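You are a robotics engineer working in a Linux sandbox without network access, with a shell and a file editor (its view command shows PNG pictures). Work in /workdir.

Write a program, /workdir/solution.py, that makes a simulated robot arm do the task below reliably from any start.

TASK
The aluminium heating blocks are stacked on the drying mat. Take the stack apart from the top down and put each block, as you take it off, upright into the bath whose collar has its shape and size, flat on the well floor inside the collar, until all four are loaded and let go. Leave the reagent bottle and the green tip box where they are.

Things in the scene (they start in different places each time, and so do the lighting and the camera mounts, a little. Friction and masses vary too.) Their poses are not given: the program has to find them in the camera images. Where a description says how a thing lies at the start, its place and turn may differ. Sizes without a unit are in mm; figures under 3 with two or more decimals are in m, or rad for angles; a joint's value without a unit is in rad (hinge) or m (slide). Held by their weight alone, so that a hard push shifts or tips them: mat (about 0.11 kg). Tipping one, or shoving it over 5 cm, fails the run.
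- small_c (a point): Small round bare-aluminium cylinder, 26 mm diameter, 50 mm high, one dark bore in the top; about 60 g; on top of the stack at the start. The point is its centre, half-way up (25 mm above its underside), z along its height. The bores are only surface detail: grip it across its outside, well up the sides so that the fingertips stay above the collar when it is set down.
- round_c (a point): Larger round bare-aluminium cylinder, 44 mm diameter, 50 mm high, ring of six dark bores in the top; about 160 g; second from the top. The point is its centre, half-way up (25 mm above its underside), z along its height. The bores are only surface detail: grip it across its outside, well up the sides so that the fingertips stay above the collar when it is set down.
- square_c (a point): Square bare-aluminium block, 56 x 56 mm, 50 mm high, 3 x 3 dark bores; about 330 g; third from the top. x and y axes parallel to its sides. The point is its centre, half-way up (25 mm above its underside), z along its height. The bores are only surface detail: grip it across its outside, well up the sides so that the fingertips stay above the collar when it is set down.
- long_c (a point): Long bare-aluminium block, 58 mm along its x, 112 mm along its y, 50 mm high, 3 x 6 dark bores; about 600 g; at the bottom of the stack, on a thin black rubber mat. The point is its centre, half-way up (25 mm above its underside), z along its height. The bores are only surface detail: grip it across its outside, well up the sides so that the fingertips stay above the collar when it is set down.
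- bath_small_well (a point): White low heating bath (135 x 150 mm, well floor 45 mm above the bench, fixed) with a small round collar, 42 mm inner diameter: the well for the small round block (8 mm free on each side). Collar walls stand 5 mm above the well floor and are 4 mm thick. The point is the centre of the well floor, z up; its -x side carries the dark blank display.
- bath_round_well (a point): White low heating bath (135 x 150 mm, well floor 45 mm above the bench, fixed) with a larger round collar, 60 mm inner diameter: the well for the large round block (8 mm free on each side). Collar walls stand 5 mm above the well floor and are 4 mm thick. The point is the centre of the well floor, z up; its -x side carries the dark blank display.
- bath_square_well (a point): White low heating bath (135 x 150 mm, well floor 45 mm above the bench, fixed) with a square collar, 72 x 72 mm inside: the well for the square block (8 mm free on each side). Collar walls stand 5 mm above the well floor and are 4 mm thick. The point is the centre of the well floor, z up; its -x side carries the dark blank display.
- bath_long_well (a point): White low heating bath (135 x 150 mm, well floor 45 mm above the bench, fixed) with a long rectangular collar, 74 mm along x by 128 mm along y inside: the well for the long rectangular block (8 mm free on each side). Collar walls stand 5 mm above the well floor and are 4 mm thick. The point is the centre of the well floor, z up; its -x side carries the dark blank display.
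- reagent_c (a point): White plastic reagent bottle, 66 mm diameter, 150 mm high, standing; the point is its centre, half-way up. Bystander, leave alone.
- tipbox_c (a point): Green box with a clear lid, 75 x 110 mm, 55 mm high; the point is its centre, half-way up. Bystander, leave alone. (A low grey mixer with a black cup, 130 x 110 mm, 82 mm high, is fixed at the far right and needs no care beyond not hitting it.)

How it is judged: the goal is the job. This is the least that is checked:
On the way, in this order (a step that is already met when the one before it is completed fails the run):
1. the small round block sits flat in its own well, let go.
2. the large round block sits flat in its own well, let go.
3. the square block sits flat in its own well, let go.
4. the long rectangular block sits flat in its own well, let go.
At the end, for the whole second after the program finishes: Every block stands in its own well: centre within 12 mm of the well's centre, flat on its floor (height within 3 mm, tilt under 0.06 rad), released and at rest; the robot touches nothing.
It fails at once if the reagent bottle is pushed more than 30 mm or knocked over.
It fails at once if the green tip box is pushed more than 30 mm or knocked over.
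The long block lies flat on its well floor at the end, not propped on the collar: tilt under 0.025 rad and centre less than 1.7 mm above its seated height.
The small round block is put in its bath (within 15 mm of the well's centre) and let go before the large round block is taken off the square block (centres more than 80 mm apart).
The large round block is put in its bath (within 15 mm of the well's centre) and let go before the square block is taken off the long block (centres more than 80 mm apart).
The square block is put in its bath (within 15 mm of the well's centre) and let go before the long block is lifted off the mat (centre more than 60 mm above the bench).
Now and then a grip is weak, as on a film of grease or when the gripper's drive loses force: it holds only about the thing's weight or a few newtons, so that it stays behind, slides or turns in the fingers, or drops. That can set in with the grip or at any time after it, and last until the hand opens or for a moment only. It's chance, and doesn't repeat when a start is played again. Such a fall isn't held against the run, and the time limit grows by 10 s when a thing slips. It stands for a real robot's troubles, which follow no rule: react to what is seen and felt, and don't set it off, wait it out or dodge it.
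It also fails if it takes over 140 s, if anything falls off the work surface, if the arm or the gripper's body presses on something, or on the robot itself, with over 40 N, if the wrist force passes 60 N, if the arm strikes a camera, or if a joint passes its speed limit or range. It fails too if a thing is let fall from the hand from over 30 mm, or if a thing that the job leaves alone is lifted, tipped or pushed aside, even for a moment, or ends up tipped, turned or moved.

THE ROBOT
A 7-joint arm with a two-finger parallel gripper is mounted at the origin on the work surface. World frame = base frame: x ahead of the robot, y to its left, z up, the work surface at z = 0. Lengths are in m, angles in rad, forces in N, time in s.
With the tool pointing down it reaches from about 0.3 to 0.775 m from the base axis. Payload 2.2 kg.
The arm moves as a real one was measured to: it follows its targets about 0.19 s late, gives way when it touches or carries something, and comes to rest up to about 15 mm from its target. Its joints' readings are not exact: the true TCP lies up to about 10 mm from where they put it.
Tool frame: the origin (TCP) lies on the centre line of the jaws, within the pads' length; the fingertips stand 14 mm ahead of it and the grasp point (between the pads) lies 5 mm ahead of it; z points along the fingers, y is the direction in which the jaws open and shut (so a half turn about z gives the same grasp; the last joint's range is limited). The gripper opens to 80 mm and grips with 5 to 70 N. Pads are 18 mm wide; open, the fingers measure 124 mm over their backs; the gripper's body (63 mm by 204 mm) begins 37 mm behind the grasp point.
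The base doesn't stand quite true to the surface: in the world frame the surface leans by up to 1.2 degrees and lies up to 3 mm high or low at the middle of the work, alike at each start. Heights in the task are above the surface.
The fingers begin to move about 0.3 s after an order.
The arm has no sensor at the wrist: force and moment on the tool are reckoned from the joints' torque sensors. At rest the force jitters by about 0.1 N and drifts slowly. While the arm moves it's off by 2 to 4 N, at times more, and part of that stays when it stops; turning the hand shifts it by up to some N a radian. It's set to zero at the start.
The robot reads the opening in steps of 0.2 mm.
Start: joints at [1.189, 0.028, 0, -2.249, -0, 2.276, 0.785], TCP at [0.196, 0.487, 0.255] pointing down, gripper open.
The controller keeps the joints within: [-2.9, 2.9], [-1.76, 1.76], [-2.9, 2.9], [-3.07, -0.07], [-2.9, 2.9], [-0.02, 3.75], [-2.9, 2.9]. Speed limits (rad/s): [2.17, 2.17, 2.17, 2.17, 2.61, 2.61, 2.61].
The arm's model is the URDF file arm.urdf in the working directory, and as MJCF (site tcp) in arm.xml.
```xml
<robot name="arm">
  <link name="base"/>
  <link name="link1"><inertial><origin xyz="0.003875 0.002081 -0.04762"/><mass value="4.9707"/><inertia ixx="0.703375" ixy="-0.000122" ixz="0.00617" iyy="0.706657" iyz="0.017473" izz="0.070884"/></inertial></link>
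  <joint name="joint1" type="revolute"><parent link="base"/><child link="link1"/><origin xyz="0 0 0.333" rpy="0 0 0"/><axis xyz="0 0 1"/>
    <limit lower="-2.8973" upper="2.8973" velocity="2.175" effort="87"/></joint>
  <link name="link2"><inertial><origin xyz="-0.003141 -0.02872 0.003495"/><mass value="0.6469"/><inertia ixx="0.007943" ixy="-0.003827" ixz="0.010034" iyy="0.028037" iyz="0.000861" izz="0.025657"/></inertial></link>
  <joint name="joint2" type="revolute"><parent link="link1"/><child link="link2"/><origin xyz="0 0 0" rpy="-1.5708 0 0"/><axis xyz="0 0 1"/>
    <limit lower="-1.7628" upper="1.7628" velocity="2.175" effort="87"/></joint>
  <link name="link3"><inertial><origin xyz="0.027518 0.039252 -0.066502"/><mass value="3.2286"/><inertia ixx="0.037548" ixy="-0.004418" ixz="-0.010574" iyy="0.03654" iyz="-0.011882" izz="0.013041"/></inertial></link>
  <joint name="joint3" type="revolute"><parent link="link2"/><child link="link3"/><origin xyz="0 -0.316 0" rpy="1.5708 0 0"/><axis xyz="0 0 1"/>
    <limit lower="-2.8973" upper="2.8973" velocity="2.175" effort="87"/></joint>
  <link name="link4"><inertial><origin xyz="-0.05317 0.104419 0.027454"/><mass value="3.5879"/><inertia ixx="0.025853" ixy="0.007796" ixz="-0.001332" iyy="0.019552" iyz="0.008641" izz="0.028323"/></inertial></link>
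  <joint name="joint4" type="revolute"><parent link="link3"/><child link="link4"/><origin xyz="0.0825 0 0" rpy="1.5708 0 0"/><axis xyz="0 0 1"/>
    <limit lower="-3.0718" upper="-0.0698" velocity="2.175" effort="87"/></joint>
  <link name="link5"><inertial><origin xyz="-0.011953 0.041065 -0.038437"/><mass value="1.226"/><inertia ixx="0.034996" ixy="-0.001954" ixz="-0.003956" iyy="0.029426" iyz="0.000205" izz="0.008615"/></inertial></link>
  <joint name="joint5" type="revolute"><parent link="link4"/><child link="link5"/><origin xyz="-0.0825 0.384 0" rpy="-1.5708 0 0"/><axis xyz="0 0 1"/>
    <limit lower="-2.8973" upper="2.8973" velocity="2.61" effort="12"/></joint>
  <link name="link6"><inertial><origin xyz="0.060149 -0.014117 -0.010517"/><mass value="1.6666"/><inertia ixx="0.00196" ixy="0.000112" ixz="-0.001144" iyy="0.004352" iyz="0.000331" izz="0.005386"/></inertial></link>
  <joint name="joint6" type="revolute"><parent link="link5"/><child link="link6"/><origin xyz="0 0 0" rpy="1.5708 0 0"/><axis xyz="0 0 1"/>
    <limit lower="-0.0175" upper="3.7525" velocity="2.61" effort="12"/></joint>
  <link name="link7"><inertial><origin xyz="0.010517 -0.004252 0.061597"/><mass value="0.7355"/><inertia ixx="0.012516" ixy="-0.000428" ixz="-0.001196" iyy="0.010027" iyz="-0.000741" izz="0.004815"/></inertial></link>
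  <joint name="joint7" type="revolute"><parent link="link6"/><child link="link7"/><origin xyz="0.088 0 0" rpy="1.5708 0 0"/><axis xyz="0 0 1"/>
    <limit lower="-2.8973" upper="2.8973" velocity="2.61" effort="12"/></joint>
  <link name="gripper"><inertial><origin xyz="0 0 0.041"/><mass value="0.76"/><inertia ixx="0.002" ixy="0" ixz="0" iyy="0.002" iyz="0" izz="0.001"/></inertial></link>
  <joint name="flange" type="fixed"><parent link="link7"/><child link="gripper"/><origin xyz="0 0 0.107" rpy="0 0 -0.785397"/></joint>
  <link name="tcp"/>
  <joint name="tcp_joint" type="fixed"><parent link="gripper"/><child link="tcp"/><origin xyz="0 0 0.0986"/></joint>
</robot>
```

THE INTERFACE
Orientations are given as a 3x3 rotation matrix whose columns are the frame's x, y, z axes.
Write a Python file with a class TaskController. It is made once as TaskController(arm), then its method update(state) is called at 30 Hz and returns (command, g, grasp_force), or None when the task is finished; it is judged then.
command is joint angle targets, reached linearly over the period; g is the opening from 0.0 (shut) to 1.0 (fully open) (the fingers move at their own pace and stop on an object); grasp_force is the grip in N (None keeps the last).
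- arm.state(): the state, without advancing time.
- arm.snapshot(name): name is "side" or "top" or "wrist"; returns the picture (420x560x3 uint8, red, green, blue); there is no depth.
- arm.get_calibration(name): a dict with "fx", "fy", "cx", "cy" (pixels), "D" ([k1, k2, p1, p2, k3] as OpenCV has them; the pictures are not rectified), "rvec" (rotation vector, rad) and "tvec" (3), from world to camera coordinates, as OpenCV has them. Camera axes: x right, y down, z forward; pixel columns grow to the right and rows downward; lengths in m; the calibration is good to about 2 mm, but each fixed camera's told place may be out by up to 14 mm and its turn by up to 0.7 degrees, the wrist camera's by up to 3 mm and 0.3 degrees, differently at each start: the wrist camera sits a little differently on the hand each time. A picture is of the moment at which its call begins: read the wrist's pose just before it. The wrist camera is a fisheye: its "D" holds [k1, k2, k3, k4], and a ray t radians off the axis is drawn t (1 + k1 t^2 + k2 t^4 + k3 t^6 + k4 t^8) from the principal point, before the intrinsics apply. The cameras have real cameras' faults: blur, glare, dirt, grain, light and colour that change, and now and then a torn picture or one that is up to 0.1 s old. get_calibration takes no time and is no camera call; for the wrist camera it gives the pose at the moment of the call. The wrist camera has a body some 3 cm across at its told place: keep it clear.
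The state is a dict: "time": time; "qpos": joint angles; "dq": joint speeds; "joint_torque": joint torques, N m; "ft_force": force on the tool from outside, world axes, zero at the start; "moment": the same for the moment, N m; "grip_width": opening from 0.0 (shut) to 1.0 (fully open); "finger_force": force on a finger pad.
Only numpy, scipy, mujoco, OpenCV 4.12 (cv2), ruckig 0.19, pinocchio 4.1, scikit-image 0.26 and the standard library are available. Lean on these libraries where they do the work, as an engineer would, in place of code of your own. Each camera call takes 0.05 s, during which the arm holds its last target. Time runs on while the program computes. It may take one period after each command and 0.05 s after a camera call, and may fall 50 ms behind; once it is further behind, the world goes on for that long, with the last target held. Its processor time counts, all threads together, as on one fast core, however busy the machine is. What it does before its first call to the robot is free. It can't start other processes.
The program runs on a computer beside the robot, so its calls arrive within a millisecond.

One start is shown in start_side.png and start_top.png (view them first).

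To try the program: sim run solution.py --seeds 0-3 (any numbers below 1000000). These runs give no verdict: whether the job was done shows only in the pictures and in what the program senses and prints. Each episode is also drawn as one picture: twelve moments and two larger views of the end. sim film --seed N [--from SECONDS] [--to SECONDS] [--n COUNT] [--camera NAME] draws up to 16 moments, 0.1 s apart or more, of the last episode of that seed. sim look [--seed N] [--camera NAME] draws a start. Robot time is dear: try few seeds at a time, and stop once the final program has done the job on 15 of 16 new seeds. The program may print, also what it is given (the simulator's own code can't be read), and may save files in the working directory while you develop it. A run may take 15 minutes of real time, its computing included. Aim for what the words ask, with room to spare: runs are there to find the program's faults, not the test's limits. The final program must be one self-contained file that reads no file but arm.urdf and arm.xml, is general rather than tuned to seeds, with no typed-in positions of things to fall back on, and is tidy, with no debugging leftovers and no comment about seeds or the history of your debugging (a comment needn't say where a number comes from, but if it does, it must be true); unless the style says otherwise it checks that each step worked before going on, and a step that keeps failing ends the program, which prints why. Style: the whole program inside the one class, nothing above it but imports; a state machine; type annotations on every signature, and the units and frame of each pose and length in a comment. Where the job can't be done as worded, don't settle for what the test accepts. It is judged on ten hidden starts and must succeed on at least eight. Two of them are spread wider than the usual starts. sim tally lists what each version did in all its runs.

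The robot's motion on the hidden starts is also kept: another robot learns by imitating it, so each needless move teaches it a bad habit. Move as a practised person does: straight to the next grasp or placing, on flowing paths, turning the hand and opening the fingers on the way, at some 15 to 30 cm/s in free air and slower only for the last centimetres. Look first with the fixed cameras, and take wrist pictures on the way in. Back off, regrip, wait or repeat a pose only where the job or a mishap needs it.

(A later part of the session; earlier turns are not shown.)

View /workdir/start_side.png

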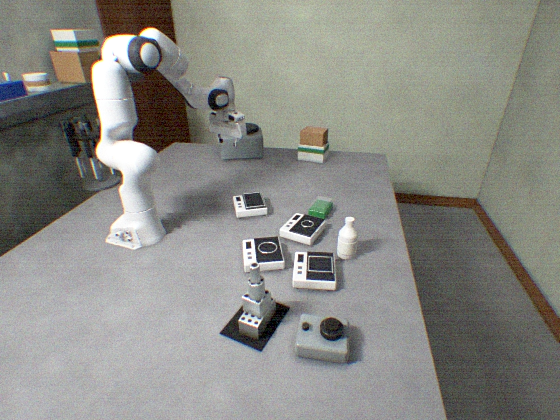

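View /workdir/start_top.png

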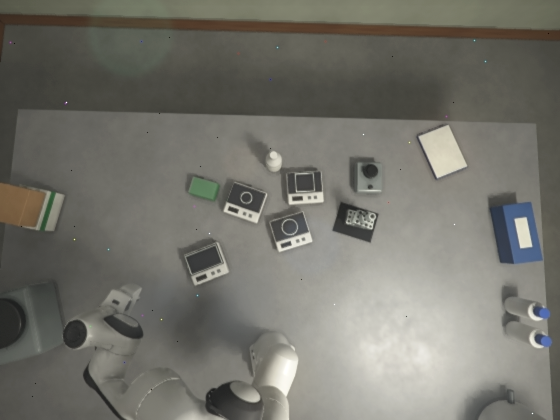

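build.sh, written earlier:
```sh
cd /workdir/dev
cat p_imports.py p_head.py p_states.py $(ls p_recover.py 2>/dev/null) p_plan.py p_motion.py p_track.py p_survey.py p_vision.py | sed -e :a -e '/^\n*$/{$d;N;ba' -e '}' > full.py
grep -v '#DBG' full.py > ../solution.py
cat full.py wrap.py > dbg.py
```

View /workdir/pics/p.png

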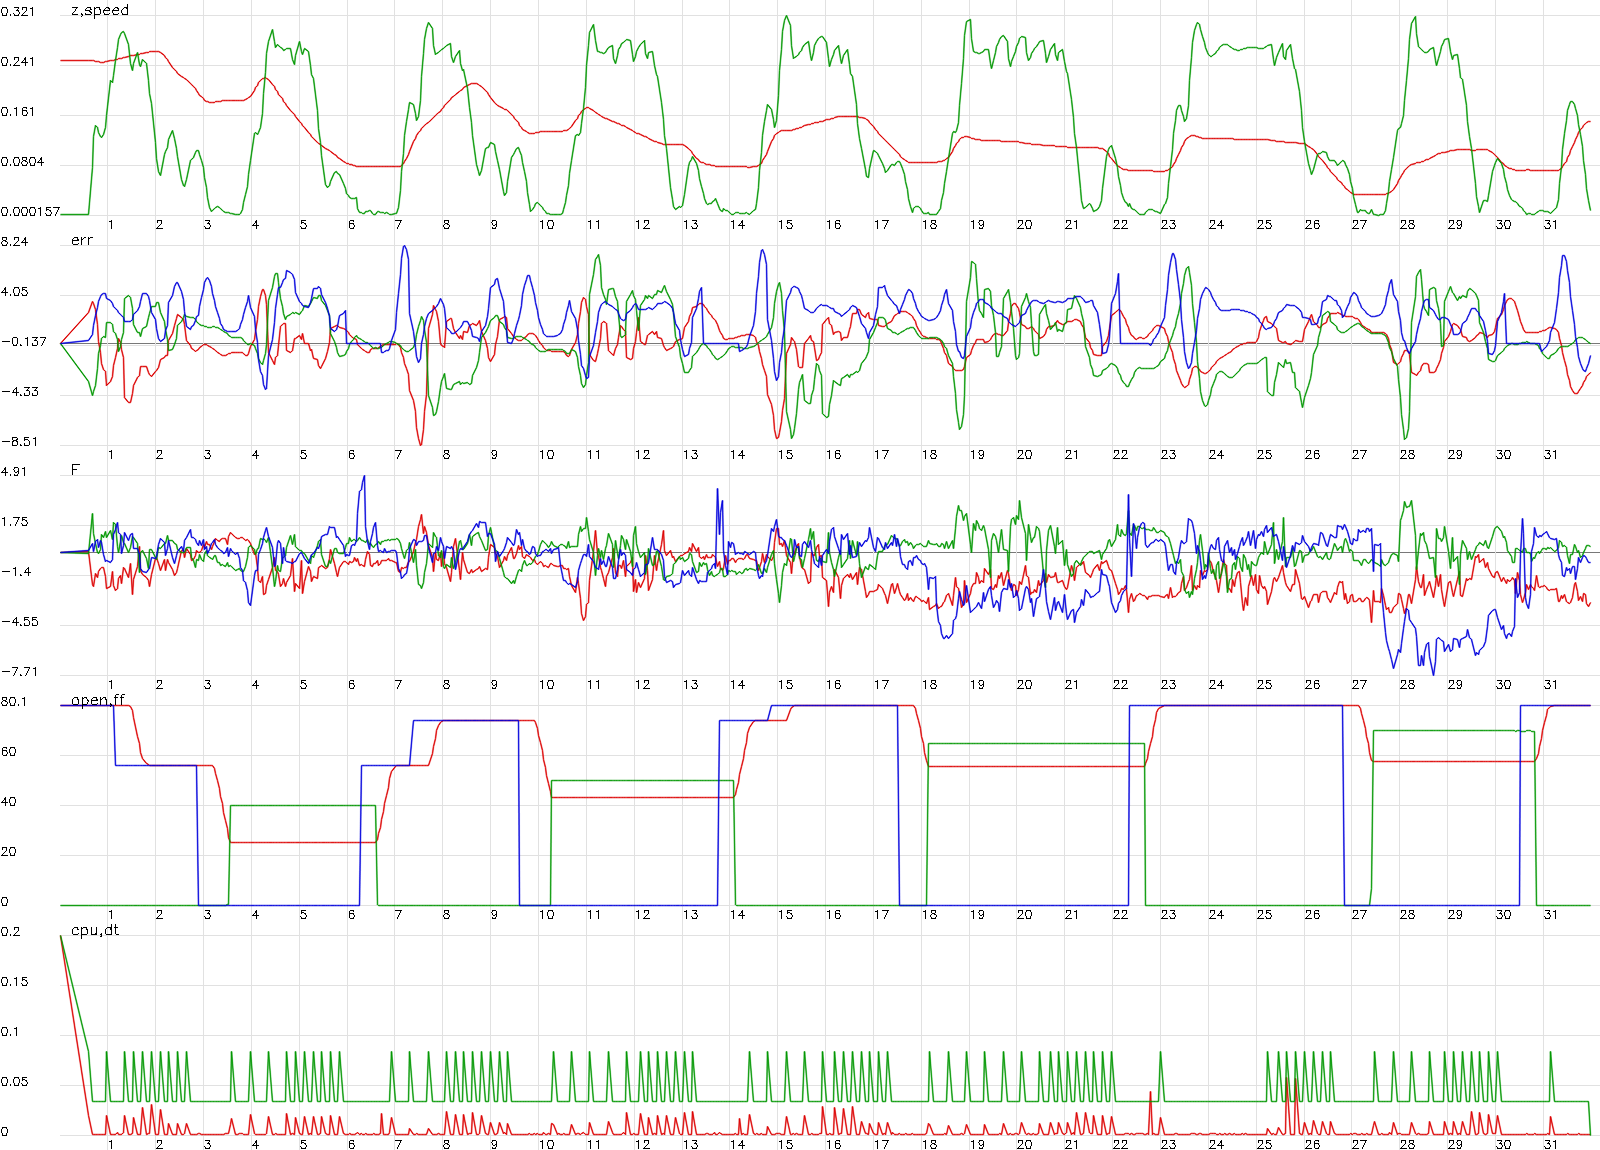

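```bash
cd /workdir; python dev/off.py n r6 1.5 3 | grep -v 'mat\|bath'; python dev/off.py n r6 8.3 9.6 | grep -v bath;  PYTHONPATH=dev python - <<'E'
from ed import *
sub('p_states','''        self._plan_route(self.goal + self.HOVER * self.UP, rise)
''','''        self._plan_route(self.goal + 0.05 * self.UP, rise)
        self.route.append((self.goal + 0.018 * self.UP, self.SINK))
''','"""Take the block to above its well','"""Take the block to just above its collar','(self.goal + 0.014 * self.UP, self.SINK), (self','(self.goal + 0.012 * self.UP, self.SINK), (self')
sub('p_head','''    HOVER = 0.035  # m of air under the fingertips or the load where the way down begins
''','')
sub('p_plan','''        joints = self.wanted[-1][1:]
''','''        if np.abs(station[4:]).max() < 0.3 and self.INMOST < np.linalg.norm(station[:2]) < 0.75:
            return True
        joints = self.wanted[-1][1:]
''')
E
cat > dev/inj.sh <<'E'
# usage: inj.sh seeds "{'small':0.5}"   (share of the way at which the jaws flick open)
cd /workdir; sh dev/build.sh
cat dev/dbg.py - > dev/inj.py <<X
_PLAN=$2
def _inject(s,r):
    t=s.now['time']
    if s.state.__name__=='_carry' and s.block in _PLAN:
        f=1-np.linalg.norm(s.lead[:2]-s.goal[:2])/np.linalg.norm(s.grasp[:2]-s.goal[:2])
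        if f>_PLAN[s.block]: del _PLAN[s.block]; s.flick=t; s.note('INJECT',s.block)
    if t-getattr(s,'flick',-9)<.2: return r[0],min(1,(s._width()+.008)/.08),r[2]
    return r
TaskController.inject=_inject
X
sim run dev/inj.py --seeds $1 | python dev/ren.py r
E
sh dev/inj.sh 11-13 "{'small':.5,'round':.5,'square':.5,'long':.5}"
```

```text
1.91 sight small [370.2 255.4 203.6] 0.226 [ 0.    -0.002  1.   ] share 1.0 1.0 v 0.179
2.09 sight small [369.1 254.2 201.4] 0.226 [-0.001 -0.     1.   ] share 1.0 1.0 v 0.064
2.21 STATE _descend small off [15.4  9.9 70.2] goal [ 0.37   0.255  0.183  1.189 -0.    -0.   ]
2.27 sight small [369.4 255.2 203. ] 0.226 [-0.001  0.001  1.   ] share 1.0 1.0 v 0.122
2.46 sight small [370.  257.7 205.7] 0.226 [-0.002  0.001  1.   ] share 1.0 1.0 v 0.094
2.64 sight small [369.8 258.4 206.4] 0.226 [-0.002  0.     1.   ] share 1.0 1.0 v 0.057
2.89 STATE _close small off [ 0.4 -2.9 11.4] goal [ 0.37   0.257  0.185  1.189 -0.    -0.   ]
8.44 sight round [368.8 258.2 154.5] 0.404 [-0.001 -0.002  1.   ] share 0.66 0.653 v 0.234
8.62 sight round [370.  257.3 153.6] 0.452 [-0.006 -0.     1.   ] share 1.0 1.0 v 0.128
8.81 sight round [370.3 257.7 154. ] 0.445 [-0.005 -0.     1.   ] share 1.0 1.0 v 0.071
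8.89 STATE _descend round off [15.4  5.6 65.9] goal [ 0.37   0.258  0.134  1.189 -0.    -0.   ]
8.99 sight round [370.1 258.6 155. ] 0.443 [-0.005 -0.     1.   ] share 1.0 1.0 v 0.116
9.18 sight round [370.5 259.7 155.8] 0.446 [-0.009 -0.002  1.   ] share 1.0 1.0 v 0.073
9.36 sight round [370.3 260.  156.2] 0.445 [-0.007 -0.003  1.   ] share 0.986 1.0 v 0.053
seed 11: ran (24.7 s, 0.4 s of it while the program computed)
  peaks (forces smoothed over 0.04 s; joint_speed as a share of its limit): {'wrist_N': 3.74, 'joint_speed': 0.24}
  printed:
    At 5.4 s the small block needs another try: it slipped out of the fingers.
    At 9.6 s the small block needs another try: the fingers did not get a firm hold.
    At 13.1 s the small block needs another try: the fingers did not get a firm hold.
    At 16.5 s the small block needs another try: the fingers did not get a firm hold.
    At 20.0 s the small block needs another try: the fingers did not get a firm hold.
    Stopped: the small block failed 6 times, lastly because the fingers did not get a firm hold.
    4.7 INJECT small
    6.9 found small [529.688 -52.493 204.311] [ 0.004 -0.043  0.999]
    6.9 seated small [ -2.067 113.454 101.777] [-0.006 -0.042] 115.498
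    11.2 found small [568.872 -64.49  227.226] [-0.013 -0.004  1.   ]
    11.2 seated small [ 40.653  98.18  128.837] [-0.014 -0.001] 106.551
    14.7 found small [573.85  -67.571 237.888] [-0.018  0.004  1.   ]
    14.7 seated small [ 44.784  94.562 139.548] [-0.016  0.008] 104.559
    18.1 found small [576.204 -68.78  243.33 ] [-0.014 -0.001  1.   ]
    18.1 seated small [ 46.807  93.321 145.043] [-0.014  0.002] 104.541
    21.6 found small [577.199 -69.361 245.141] [-0.009  0.004  1.   ]
    21.6 seated small [ 47.791  92.864 146.932] [-0.007  0.006] 104.242
seed 12: ran (24.93 s, 0.42 s of it while the program computed)
  peaks (forces smoothed over 0.04 s; joint_speed as a share of its limit): {'wrist_N': 3.53, 'joint_speed': 0.23}
  printed:
    At 6.1 s the small block needs another try: it slipped out of the fingers.
    At 9.8 s the small block needs another try: the fingers did not get a firm hold.
    At 13.3 s the small block needs another try: the fingers did not get a firm hold.
    At 16.8 s the small block needs another try: the fingers did not get a firm hold.
    At 20.2 s the small block needs another try: the fingers did not get a firm hold.
    Stopped: the small block failed 6 times, lastly because the fingers did not get a firm hold.
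    5.4 INJECT small
    7.7 found small [ 502.766 -215.647  202.535] [-0.02  -0.013  1.   ]
    7.7 seated small [-3.864 94.46  99.155] [-0.02  -0.014] 95.162
    11.4 found small [ 518.491 -218.867  228.51 ] [-0.013  0.01   1.   ]
    11.4 seated small [ 14.424 101.766 130.207] [-0.013  0.01 ] 102.383
    14.9 found small [ 522.867 -220.281  237.091] [-0.009  0.019  1.   ]
    14.9 seated small [ 18.546 101.227 138.961] [-0.009  0.019] 102.028
    18.4 found small [ 524.734 -221.087  240.695] [-0.003  0.018  1.   ]
    18.4 seated small [ 20.516 100.983 142.669] [-0.004  0.018] 102.117
    21.8 found small [ 525.794 -220.782  243.313] [-0.013  0.006  1.   ]
    21.8 seated small [ 21.594 101.689 145.323] [-0.013  0.006] 103.716
seed 13: ran (24.2 s, 0.4 s of it while the program computed)
  peaks (forces smoothed over 0.04 s; joint_speed as a share of its limit): {'wrist_N': 2.84, 'joint_speed': 0.3}
  printed:
    At 5.1 s the small block needs another try: it slipped out of the fingers.
    At 9.0 s the small block needs another try: the fingers did not get a firm hold.
    At 12.6 s the small block needs another try: the fingers did not get a firm hold.
    At 16.0 s the small block needs another try: the fingers did not get a firm hold.
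    At 19.5 s the small block needs another try: the fingers did not get a firm hold.
    Stopped: the small block failed 6 times, lastly because the fingers did not get a firm hold.
    4.4 INJECT small
    6.8 found small [639.355 192.32  204.941] [-0.019 -0.009  1.   ]
    6.8 seated small [-20.201  44.223 100.429] [-0.018 -0.01 ] 48.719
    10.6 found small [667.97  229.091 236.946] [-0.028 -0.02   0.999]
    10.6 seated small [  5.789  83.721 132.83 ] [-0.026 -0.022] 85.106
    14.2 found small [676.087 237.826 247.385] [-0.035 -0.037  0.999]
    14.2 seated small [ 12.518  95.809 144.758] [-0.032 -0.04 ] 98.752
    17.6 found small [680.463 241.768 251.038] [-0.024 -0.023  0.999]
    17.6 seated small [ 16.454 101.951 149.268] [-0.023 -0.025] 104.607
    21.1 found small [682.204 243.068 253.197] [-0.036 -0.028  0.999]
    21.1 seated small [ 17.904 104.026 151.708] [-0.034 -0.03 ] 107.223
seed 11 drawn, picture: /workdir/pics/film_39_11.png
seed 12 drawn, picture: /workdir/pics/film_39_12.png
seed 13 drawn, picture: /workdir/pics/film_39_13.png
3 run
```

```bash
cd /workdir; python dev/off.py n r11 5 9.7; cat > /tmp/c.py <<'E'
import sys;sys.path.insert(0,'dev')
from off import *
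T=[]
for a in sys.argv[1:]:
    n,ts=a.split(':');d=load('r'+n);c=C(A(d['log'][0]['st']))
    for t in ts.split(','):
        i=min(d['ims'],key=lambda i:abs(i['st']['time']-float(t)));v=c._view(i['im'],i['cal'],i['hand'] if i['cam']=='wrist' else None);im=i['im'][...,::-1].copy()
        for m,p in i['draw']:
            for u in c._project(v,c._apply(p,c.models[m][:,:3])):cv2.circle(im,tuple(np.rint(u).astype(int)),0,(0,0,255),-1)
        cv2.putText(im,'%s %.2f %s'%(n,i['st']['time'],i['state']),(5,410),0,.6,(0,0,255),2);T.append(im)
cv2.imwrite('pics/w.png',tile(T,3))
E
python /tmp/c.py 11:5.3,6.9,8 12:6,7.7,9 13:5,6.8,8
```

View /workdir/pics/w.png

```text
5.37 STATE _let_go small off [-48.1 156.5  79.1] goal [ 0.557 -0.165  0.078  1.189  0.     0.   ]
5.78 STATE _seek small off [ 26.8   8.8 -77.7] goal [ 0.494 -0.046  0.227  1.189  0.     0.   ]
6.88 cand 0.972 0.985 1.0 1.0 [490.9  38.7  39.3] [-0.038  0.011  0.999]
6.88 cand 0.733 1.009 1.0 0.781 [529.7 -52.5 204.3] [ 0.004 -0.043  0.999]
6.93 found small [529.7 -52.5 204.3] [ 0.004 -0.043  0.999]
6.93 sight bath_small [ 553.2 -167.4   49.3] 0.246 [-0.003  0.001  1.   ] share 1.0 0.562 v 0.012
6.93 seated small [ -2.1 113.5 101.8] [-0.006 -0.042] 115.5
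6.93 grip small 0.02 0.0 0.0 0.356 0.712 [ 0.53  -0.051  0.184  1.189 -0.     0.   ]
6.93 STATE _approach small off [-35.2   6.8  40.9] goal [ 0.53  -0.051  0.184  1.189 -0.     0.   ]
7.07 sight mat [411.  312.7   6.2] -0.234 [-0.003  0.001  1.   ] share 0.75 0.465 v 0.001
7.07 sight bath_small [ 553.2 -167.6   49.1] 0.246 [-0.002  0.     1.   ] share 1.0 0.545 v 0.001
7.25 sight mat [410.5 315.8   0.4] -0.238 [-0.008  0.001  1.   ] share 0.951 0.477 v 0.054
7.25 sight bath_round [555.4  80.2  44.1] 0.026 [-0.004  0.002  1.   ] share 1.0 1.0 v 0.054
7.43 sight mat [412.3 311.1   7.5] -0.238 [-0.002  0.002  1.   ] share 0.745 0.593 v 0.165
7.43 sight small [537.7 -56.9 212.6] 0.0 [ 0.009 -0.021  1.   ] share 1.0 1.0 v 0.165
7.43 sight bath_round [555.6  79.1  44. ] 0.024 [-0.004  0.002  1.   ] share 1.0 1.0 v 0.165
7.62 sight mat [412.2 312.3   3. ] -0.242 [-0.006  0.002  1.   ] share 0.872 0.547 v 0.069
7.62 sight small [548.3 -59.5 218.8] 0.0 [-0.001 -0.001  1.   ] share 1.0 1.0 v 0.069
7.62 sight bath_small [ 552.5 -170.9   47.8] 0.242 [-0.003  0.002  1.   ] share 1.0 0.58 v 0.069
7.80 sight mat [411.3 313.8  -0.1] -0.241 [-0.009  0.002  1.   ] share 0.933 0.523 v 0.102
7.80 sight small [551.1 -57.3 214. ] 0.0 [-0.007 -0.025  1.   ] share 1.0 1.0 v 0.102
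7.80 sight bath_round [554.9  78.8  42.4] 0.023 [-0.007  0.004  1.   ] share 1.0 1.0 v 0.102
7.98 sight mat [410.8 314.7  -1.2] -0.239 [-0.01   0.003  1.   ] share 0.932 0.512 v 0.071
7.98 sight small [555.1 -59.7 208.4] 0.0 [-0.001 -0.022  1.   ] share 1.0 1.0 v 0.071
7.98 sight bath_small [ 552.8 -170.    47.8] 0.244 [-0.003  0.002  1.   ] share 1.0 0.527 v 0.071
7.98 STATE _descend small off [-15.7   0.6  42. ] goal [ 0.553 -0.058  0.189  1.189 -0.    -0.   ]
8.17 sight small [561.1 -62.2 210. ] 0.0 [-0.005 -0.012  1.   ] share 1.0 1.0 v 0.045
8.35 sight small [562.3 -60.2 208.2] 0.0 [-0.007 -0.019  1.   ] share 1.0 1.0 v 0.061
8.53 sight small [561.9 -68.2 211.3] 0.001 [0.014 0.015 1.   ] share 0.406 1.0 v 0.113
8.92 STATE _close small off [-2.835 -0.595 -3.318] goal [ 0.562 -0.061  0.19   1.189 -0.    -0.   ]
9.62 STATE _let_go small off [-0.547 -0.097 -1.964] goal [ 0.562 -0.061  0.19   1.189 -0.    -0.   ]
```

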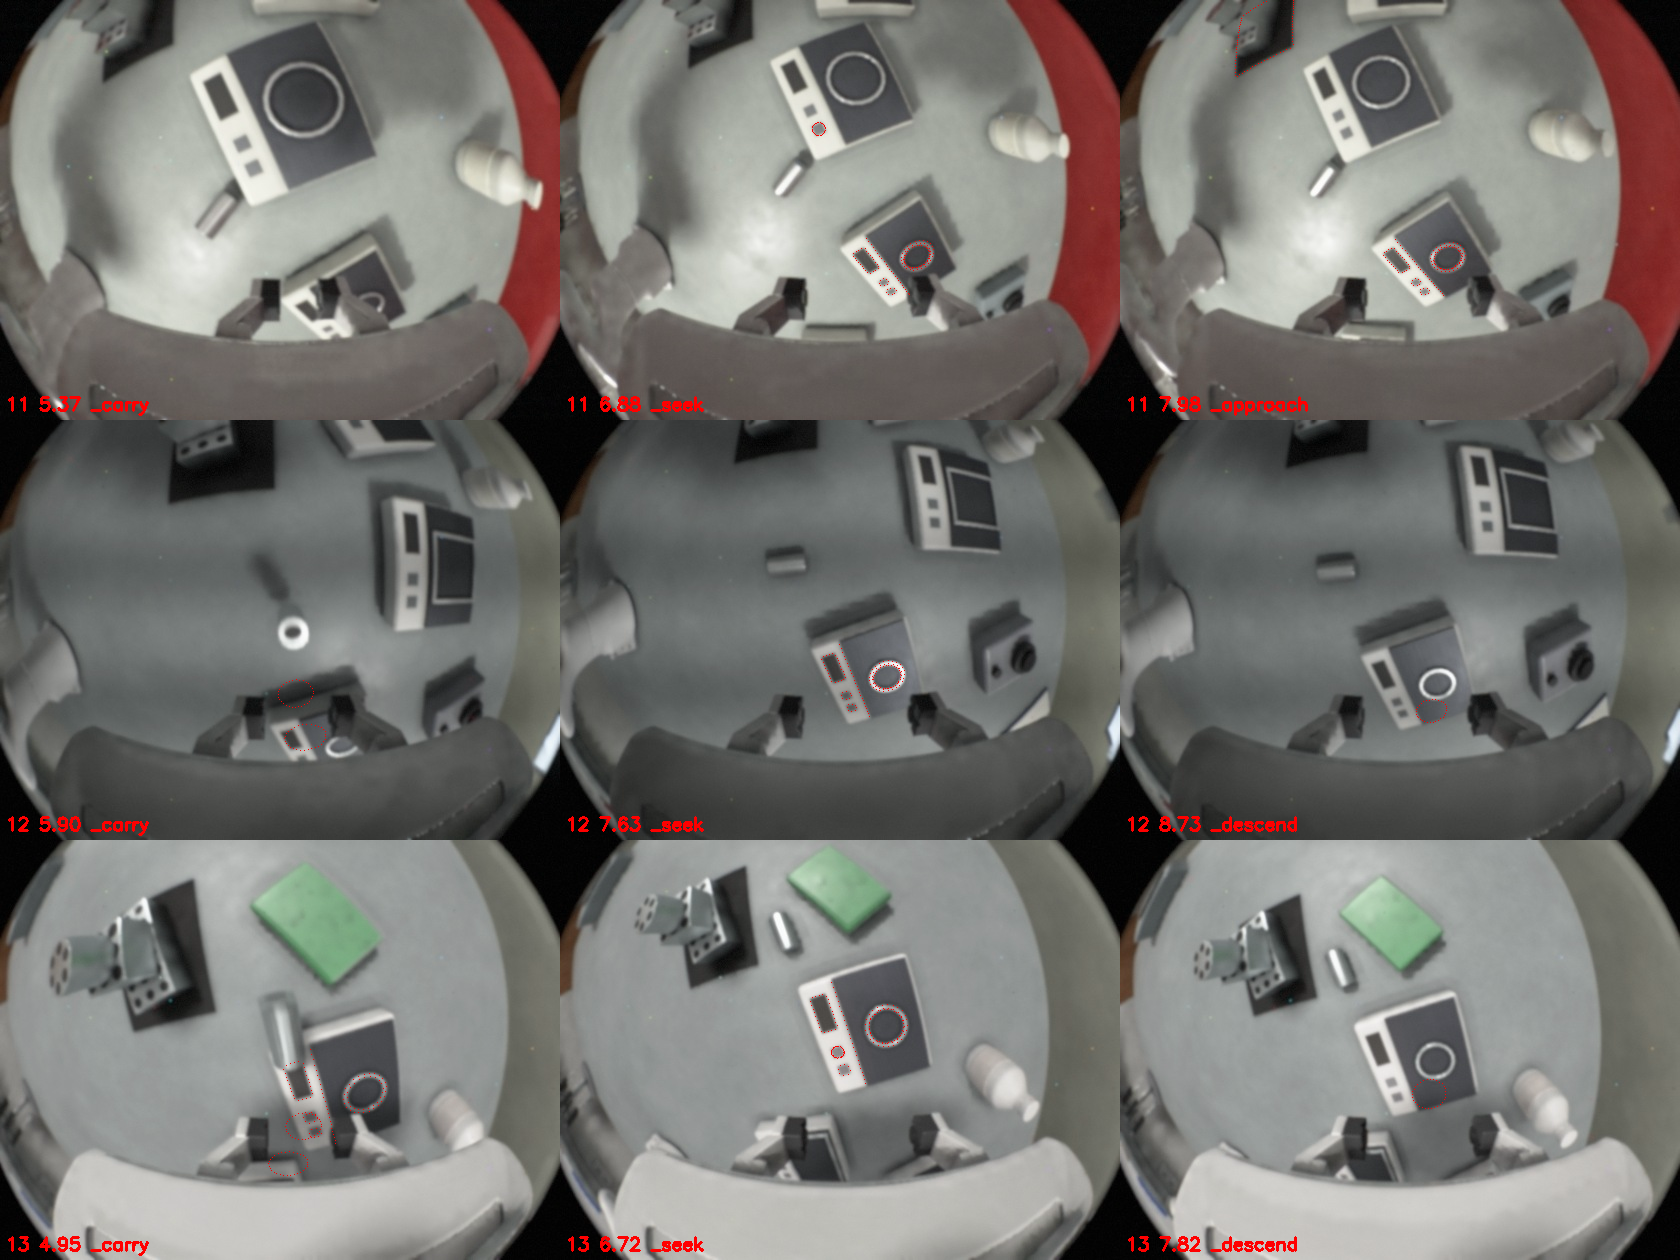

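```bash
cd /workdir; PYTHONPATH=dev python - <<'E'
from ed import *
meth('p_track','_discover','''
    def _discover(self, view: SimpleNamespace, guesses: list[np.ndarray], reach: float) -> np.ndarray | None:
        """World pose of the lost block if its bores show within reach (m) of one of the guessed world poses."""
        matches = []
        for guess in guesses:
            ray = view.eye - guess[:3, 3]
            if ray @ guess[:3, 2] > 0.4 * np.linalg.norm(ray):
                turns = self._turns(self.block)
                if guess[2, 2] < 0.8 and self.block not in self.CYLINDERS:  # it rests on an edge or a side
                    turns = turns[np.abs(self._wrap(turns, np.pi / 2)) < 0.15]
                matches += self._search(view, self.block, guess, reach, turns, 0.0015, 6 if self.block == "small" else 1)
        if self.block == "small":  # a button, a collar or a knob would pass for its one bore
            known = KDTree(np.vstack([self._project(view, self._apply(pose, self.models[name][:, :3]))
                                      for name, pose in self.poses.items() if name in self.models.keys() - {"small"}]))
            matches = [(score, pose) for score, pose in matches if np.percentile(
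                known.query(self._project(view, self._apply(pose, self.models["small"][:, :3])))[0], 70) > 5]
        best = (0.7, None)
        for _, pose in sorted(matches, key=lambda match: -match[0])[:10]:
            fit = self._fit(view, self.block, pose, (0.01, 0.01, 0.01, 0.2, 0.2, 0.15))
            fit = fit and self._fit(view, self.block, self._settled(fit.pose, view.eye), (0.003,) * 3 + (0.1,) * 3)
            if fit and fit.share > 0.87 and fit.in_sight > 0.7:
                pose = self._settled(fit.pose, view.eye)
                score = self._match(view, self.models[self.block], pose)[0] - 0.2 * fit.miss
                self.note("cand", _, score, fit.share, fit.in_sight, fit.miss, pose[:3, 3] * 1e3, fit.pose[:3, 2], draw=(self.block, pose))  #DBG
                best = max(best, (score, pose), key=lambda option: option[0])
        return best[1]

    def _settled(self, pose: np.ndarray, eye: np.ndarray) -> np.ndarray:
        """A world pose of the block seen from a world point (m); the small block's is put down on what is under it.

        One bore says little about distance and lean, but that block can hardly do other than stand or lie.
        """
        if self.block != "small":
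            return pose
        standing = pose[2, 2] > 0.7
        settled = np.eye(4)
        if not standing:
            settled[:3, :3] = Rotation.from_euler("yz", (np.pi / 2, np.arctan2(pose[1, 2], pose[0, 2]))).as_matrix()
        ray = pose[:3, 3] - eye
        levels = self._bench_height(pose[:2, 3]) + np.array([0, self.WELL_FLOOR])
        gap = min(levels + (self.HEIGHT if standing else self.HALF["small"][0]) - pose[2, 3], key=abs)
        settled[:3, 3] = pose[:3, 3] + (ray * gap / ray[2] if abs(gap) < 0.023 else 0)
        return settled

    def _bench_height(self, place: np.ndarray) -> float:
        """World z (m) of the bench at a world x and y (m), from a plane through the mat and the baths."""
        heights = {"mat": self.MAT_TOP, **{"bath_" + block: self.WELL_FLOOR for block in self.BLOCKS}}
        feet = np.array([self.poses[name][:3, 3] - (*place, height) for name, height in heights.items()])
        rows = np.c_[feet[:, :2], np.ones(len(feet))]
        return float(np.linalg.solve(rows.T @ rows + np.diag([0.01, 0.01, 0]), rows.T @ feet[:, 2])[2])
''')
sub('p_imports','ConvexHull','ConvexHull, KDTree')
sub('p_vision','''share=np.mean(clear & (np.abs(miss) < 1)))''','''share=np.mean(clear & (np.abs(miss) < 1)),
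                               miss=np.abs(miss).clip(max=1).mean())''','and the share of that part whose edges were found.','the share of that part whose edges were found, and by how much (pixels) they are missed on average.')
sub('p_plan','bench = self.poses["mat"][2, 3] - self.MAT_TOP  # m, world z','bench = self._bench_height(block[:2, 3])',
'''    def _choose_grip(self) -> tuple[float, np.ndarray, np.ndarray]:
        """The plainest grip with room at both ends of the trip: cost, block in the hand frame, grasp station."""''',
'''    def _open_place(self) -> np.ndarray:
        """World pose for the block lying on free bench, its bores facing across the arm's reach."""
        radii, bearings = (grid.ravel() for grid in np.meshgrid(np.linspace(0.38, 0.64, 8), np.linspace(-1.1, 1.1, 37)))
        places = np.c_[radii * np.cos(bearings), radii * np.sin(bearings)]  # m, world
        room = KDTree(self._obstacles(False)[:, :2]).query(places)[0].clip(max=0.15)
        best = np.argmax(room - 0.04 * np.linalg.norm(places - self.poses[self.block][:2, 3], axis=1))
        centre = self._pose((*places[best], self._bench_height(places[best]) + self.HALF[self.block][1]))
        centre[:3, :3] = Rotation.from_euler("zyz", (np.pi / 2, np.pi / 2, bearings[best] + np.pi / 2)).as_matrix()
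        return centre @ self._pose((0, 0, self.HEIGHT / 2))

    def _choose_grip(self) -> tuple[float, np.ndarray, np.ndarray]:
        """The plainest grip with room at both ends of the trip: cost, block in the hand frame, grasp station."""''',
'''            tilts += [0.4, -0.4, 0.65, -0.65, 0.8, -0.8, 0.95, -0.95]
            shifts += [0.034, -0.034] if self.block == "long" else [0.004, -0.004]''','''            tilts += [side * tilt for tilt in (0.4, 0.62, 0.78, 0.95, np.pi / 2) for side in (1, -1)]
            shifts += [0.034, -0.034] if self.block == "long" else [0.004, -0.004]''',
'self._seat(self.block), grip','self._destination(), grip')
sub('p_head','        self.grasp =','        self.stopover: np.ndarray | None = None  # world pose where a toppled block is first to be laid down\n        self.grasp =','0.27, 0.15, 0.09','0.27, 0.15, 0.08')
sub('p_states','''        cost, self.grip, self.goal = self._choose_grip()
''','''        self.stopover = None
        cost, self.grip, self.goal = self._choose_grip()
        if cost > 0.07 and self.poses[self.block][2, 2] < 0.8:  # toppled, with no room to stand it up from there
            self.stopover = self._open_place()
            cost, self.grip, self.goal = self._choose_grip()
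''','''        inside = 0.009 - np.linalg.inv(self.grip)[2, 3]  # m of finger past the bored face
        self._plan_route(self.goal + (inside + 0.05) * back)
        self.route.append((self.goal + (inside + 0.014) * back, self.SINK))''','''        self._plan_route(self.goal + 0.088 * back)
        self.route.append((self.goal + 0.044 * back, self.SINK))''',
'''        if not self.route and not self.unchecked and self.doubt.get(self.block, 1) < 0.0035 and self._lined_up():''',
'''        # The bores of a toppled block may be out of sight from here; it is then gripped where it was discovered.
        located = self.doubt.get(self.block, 1) < 0.0035 or (self.poses[self.block][2, 2] < 0.9 and self._waited() > 0.6)
        if not self.route and not self.unchecked and located and self._lined_up():''',
'''        seat = self._seat(self.block)
        cost, station = self._choose_station(seat, self.held, self.goal)
        self.goal = station if np.isfinite(cost) else next(self._stations(seat, self.held, self.goal))''',
'''        cost, station = self._choose_station(self._destination(), self.held, self.goal)
        self.goal = station if np.isfinite(cost) else next(self._stations(self._destination(), self.held, self.goal))''',
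'''        elif not self.route and (self.doubt.get("bath_" + self.block, 1) < 0.0035 or self._waited() > 2):''',
'''        elif not self.route and (self.stopover is not None or self.doubt.get("bath_" + self.block, 1) < 0.0035
                                 or self._waited() > 2):''',
'''        if self.opening > self._width() + 0.008:
            self.poses[self.block] = self.hand @ self.held
            self.held, self.yielding, self.unchecked = None, False, self.todo.pop(0)
            self.pictured_at = self.now["time"]  # the block gets a moment to settle before it is checked
''','''        if self.opening > self._width() + 0.008:
            self.poses[self.block] = self.hand @ self.held
            self.held, self.yielding = None, False
            self._forget(self.block)
            if self.stopover is None:
                self.unchecked = self.todo.pop(0)
            self.pictured_at = self.now["time"]  # the block gets a moment to settle before it is looked at
''',
'''            self._sight_load(view)
            self._sight(view, "bath_" + self.block)
            self._retarget(next(self._stations(self._seat(self.block), self.held, self.goal)))''','''            self._sight_load(view)
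            self._sight(view, "bath_" + self.block)
            self._retarget(next(self._stations(self._destination(), self.held, self.goal)))''',
'''        if view:
            self._sight_load''','''        if view and self.stopover is None:
            self._sight_load''',
'''        pose = self._discover(view, self.lookouts[0].guesses''','''        for block in self.BLOCKS:
            self._sight(view, "bath_" + block)
        pose = self._discover(view, self.lookouts[0].guesses''',
'''            self.poses[self.block] = pose
            self._sight(view, "bath_" + self.block)
''','''            self.poses[self.block] = pose
''',
'''        levels = (0.0, self.WELL_FLOOR, self.HEIGHT * (len(self.todo) - 1))  # m, world z of what it may stand on
        guesses = [self._pose((*self.lost_at[:2], level + self.HEIGHT)) for level in levels]''','''        guesses = [self._pose((*self.lost_at[:2], level + self.HEIGHT)) for level in (0.0, self.WELL_FLOOR)]''',
'former[:2, 3]) < 0.03','former[:2, 3]) < 0.04','''    def _seat(''','''    def _destination(self) -> np.ndarray:
        """World pose to which the block in work is to be taken."""
        return self._seat(self.block) if self.stopover is None else self.stopover

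    def _seat(''')
E
sh dev/inj.sh 11-13 "{'small':.5,'round':.5,'square':.5,'long':.5}"
```

```text
seed 11: ran (35.38 s, 0.38 s of it while the program computed)
  peaks (forces smoothed over 0.04 s; joint_speed as a share of its limit): {'wrist_N': 3.19, 'joint_speed': 0.24}
  printed:
    At 5.6 s the small block needs another try: it slipped out of the fingers.
    At 9.4 s the small block needs another try: the fingers did not get a firm hold.
    At 14.9 s the small block needs another try: the fingers did not get a firm hold.
    At 21.5 s the small block needs another try: it is not to be seen where it was expected.
    At 27.8 s the small block needs another try: it is not to be seen where it was expected.
    Stopped: the small block failed 6 times, lastly because it is not to be seen where it was expected.
    4.9 INJECT small
    7.2 found small [477.01    7.109 100.871] [0. 0. 1.]
    7.2 seated small [-36.843 185.813   1.266] [-0. -0.] 189.407
    12.7 found small [468.26   13.848  97.597] [0. 0. 1.]
    12.7 seated small [-41.467 197.438   1.974] [0. 0.] 201.71
    18.2 found small [465.857  15.136  95.42 ] [0. 0. 1.]
    18.2 seated small [-43.532 199.689   1.136] [0. 0.] 204.336
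    24.5 found small [464.567  15.706  94.545] [0. 0. 1.]
    24.5 seated small [-44.11  201.273   0.365] [0. 0.] 206.004
    30.8 found small [464.371  15.494  94.39 ] [0. 0. 1.]
    30.8 seated small [-44.401 201.229   0.155] [0. 0.] 206.022
seed 12: ran (136.44 s, 19.44 s of it while the program computed)
  peaks (forces smoothed over 0.04 s; joint_speed as a share of its limit): {'wrist_N': 8.62, 'joint_speed': 0.81}
  printed:
    At 6.3 s the small block needs another try: it slipped out of the fingers.
    At 33.4 s the round block needs another try: it slipped out of the fingers.
    At 50.9 s the square block needs another try: the grip went slack.
    At 56.0 s the square block needs another try: it slipped out of the fingers.
    At 68.3 s the long block needs another try: it slipped out of the fingers.
    5.6 INJECT small
    10.5 found change [ 0.38  -0.09   0.045]
    19.6 found small [ 404.159 -119.983   16.24 ] [ 0.997 -0.079  0.   ]
    19.6 seated small [-101.219  195.447  -81.282] [ 0.998 -0.056] 246.226
    28.2 seated small [-4.604 -0.436 -1.938] [ 0.028 -0.022] 5.945
    32.6 INJECT round
    38.2 found change [0.54  0.055 0.045]
    40.9 found round [545.123  47.657  52.674] [-0.023  0.011  1.   ]
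    40.9 seated round [-173.336  -52.894  -50.307] [-0.023  0.012] 180.249
    47.2 seated round [-1.44   0.238  0.542] [-0.038  0.006] 0.446
    52.5 found square [504.366 133.282 107.172] [-0.024 -0.005  1.   ]
    52.5 seated square [-273.148  186.684    8.655] [-0.021 -0.012] 275.219
    55.3 INJECT square
    57.8 found square [599.668 -20.653  50.202] [-0.025  0.005  1.   ]
    57.8 seated square [-135.433   67.337  -51.37 ] [-0.026 -0.003] 136.014
    63.1 seated square [-3.633 -0.416 -1.592] [-0.014  0.   ] 2.985
    67.6 INJECT long
    73.1 found change [0.53  0.28  0.045]
    89.3 found change [0.53  0.28  0.045]
    105.4 found change [0.53  0.28  0.045]
    121.7 found change [0.53  0.28  0.045]
seed 13: ran (60.4 s, 1.88 s of it while the program computed)
  peaks (forces smoothed over 0.04 s; joint_speed as a share of its limit): {'wrist_N': 10.28, 'joint_speed': 0.6}
  printed:
    At 5.4 s the small block needs another try: it slipped out of the fingers.
    At 37.8 s the small block needs another try: the grip went slack.
    At 52.4 s the small block needs another try: the grip went slack.
    Stopped: the bored face of the small block is nowhere to be seen.
    4.7 INJECT small
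    10.1 found change [0.575 0.29  0.045]
    18.4 found small [582.398 266.049  23.455] [ 0.389 -0.921  0.   ]
    18.4 seated small [-79.896 114.482 -79.178] [ 0.447 -0.894] 178.028
    43.2 found change [0.28  0.26  0.045]
    46.9 found small [255.56  286.41   23.057] [-0.663  0.749  0.   ]
    46.9 seated small [-407.468  111.8    -79.373] [-0.71   0.704] 373.977
seed 11 drawn, picture: /workdir/pics/film_42_11.png
seed 12 drawn, picture: /workdir/pics/film_42_12.png
seed 13 drawn, picture: /workdir/pics/film_42_13.png
3 run
```

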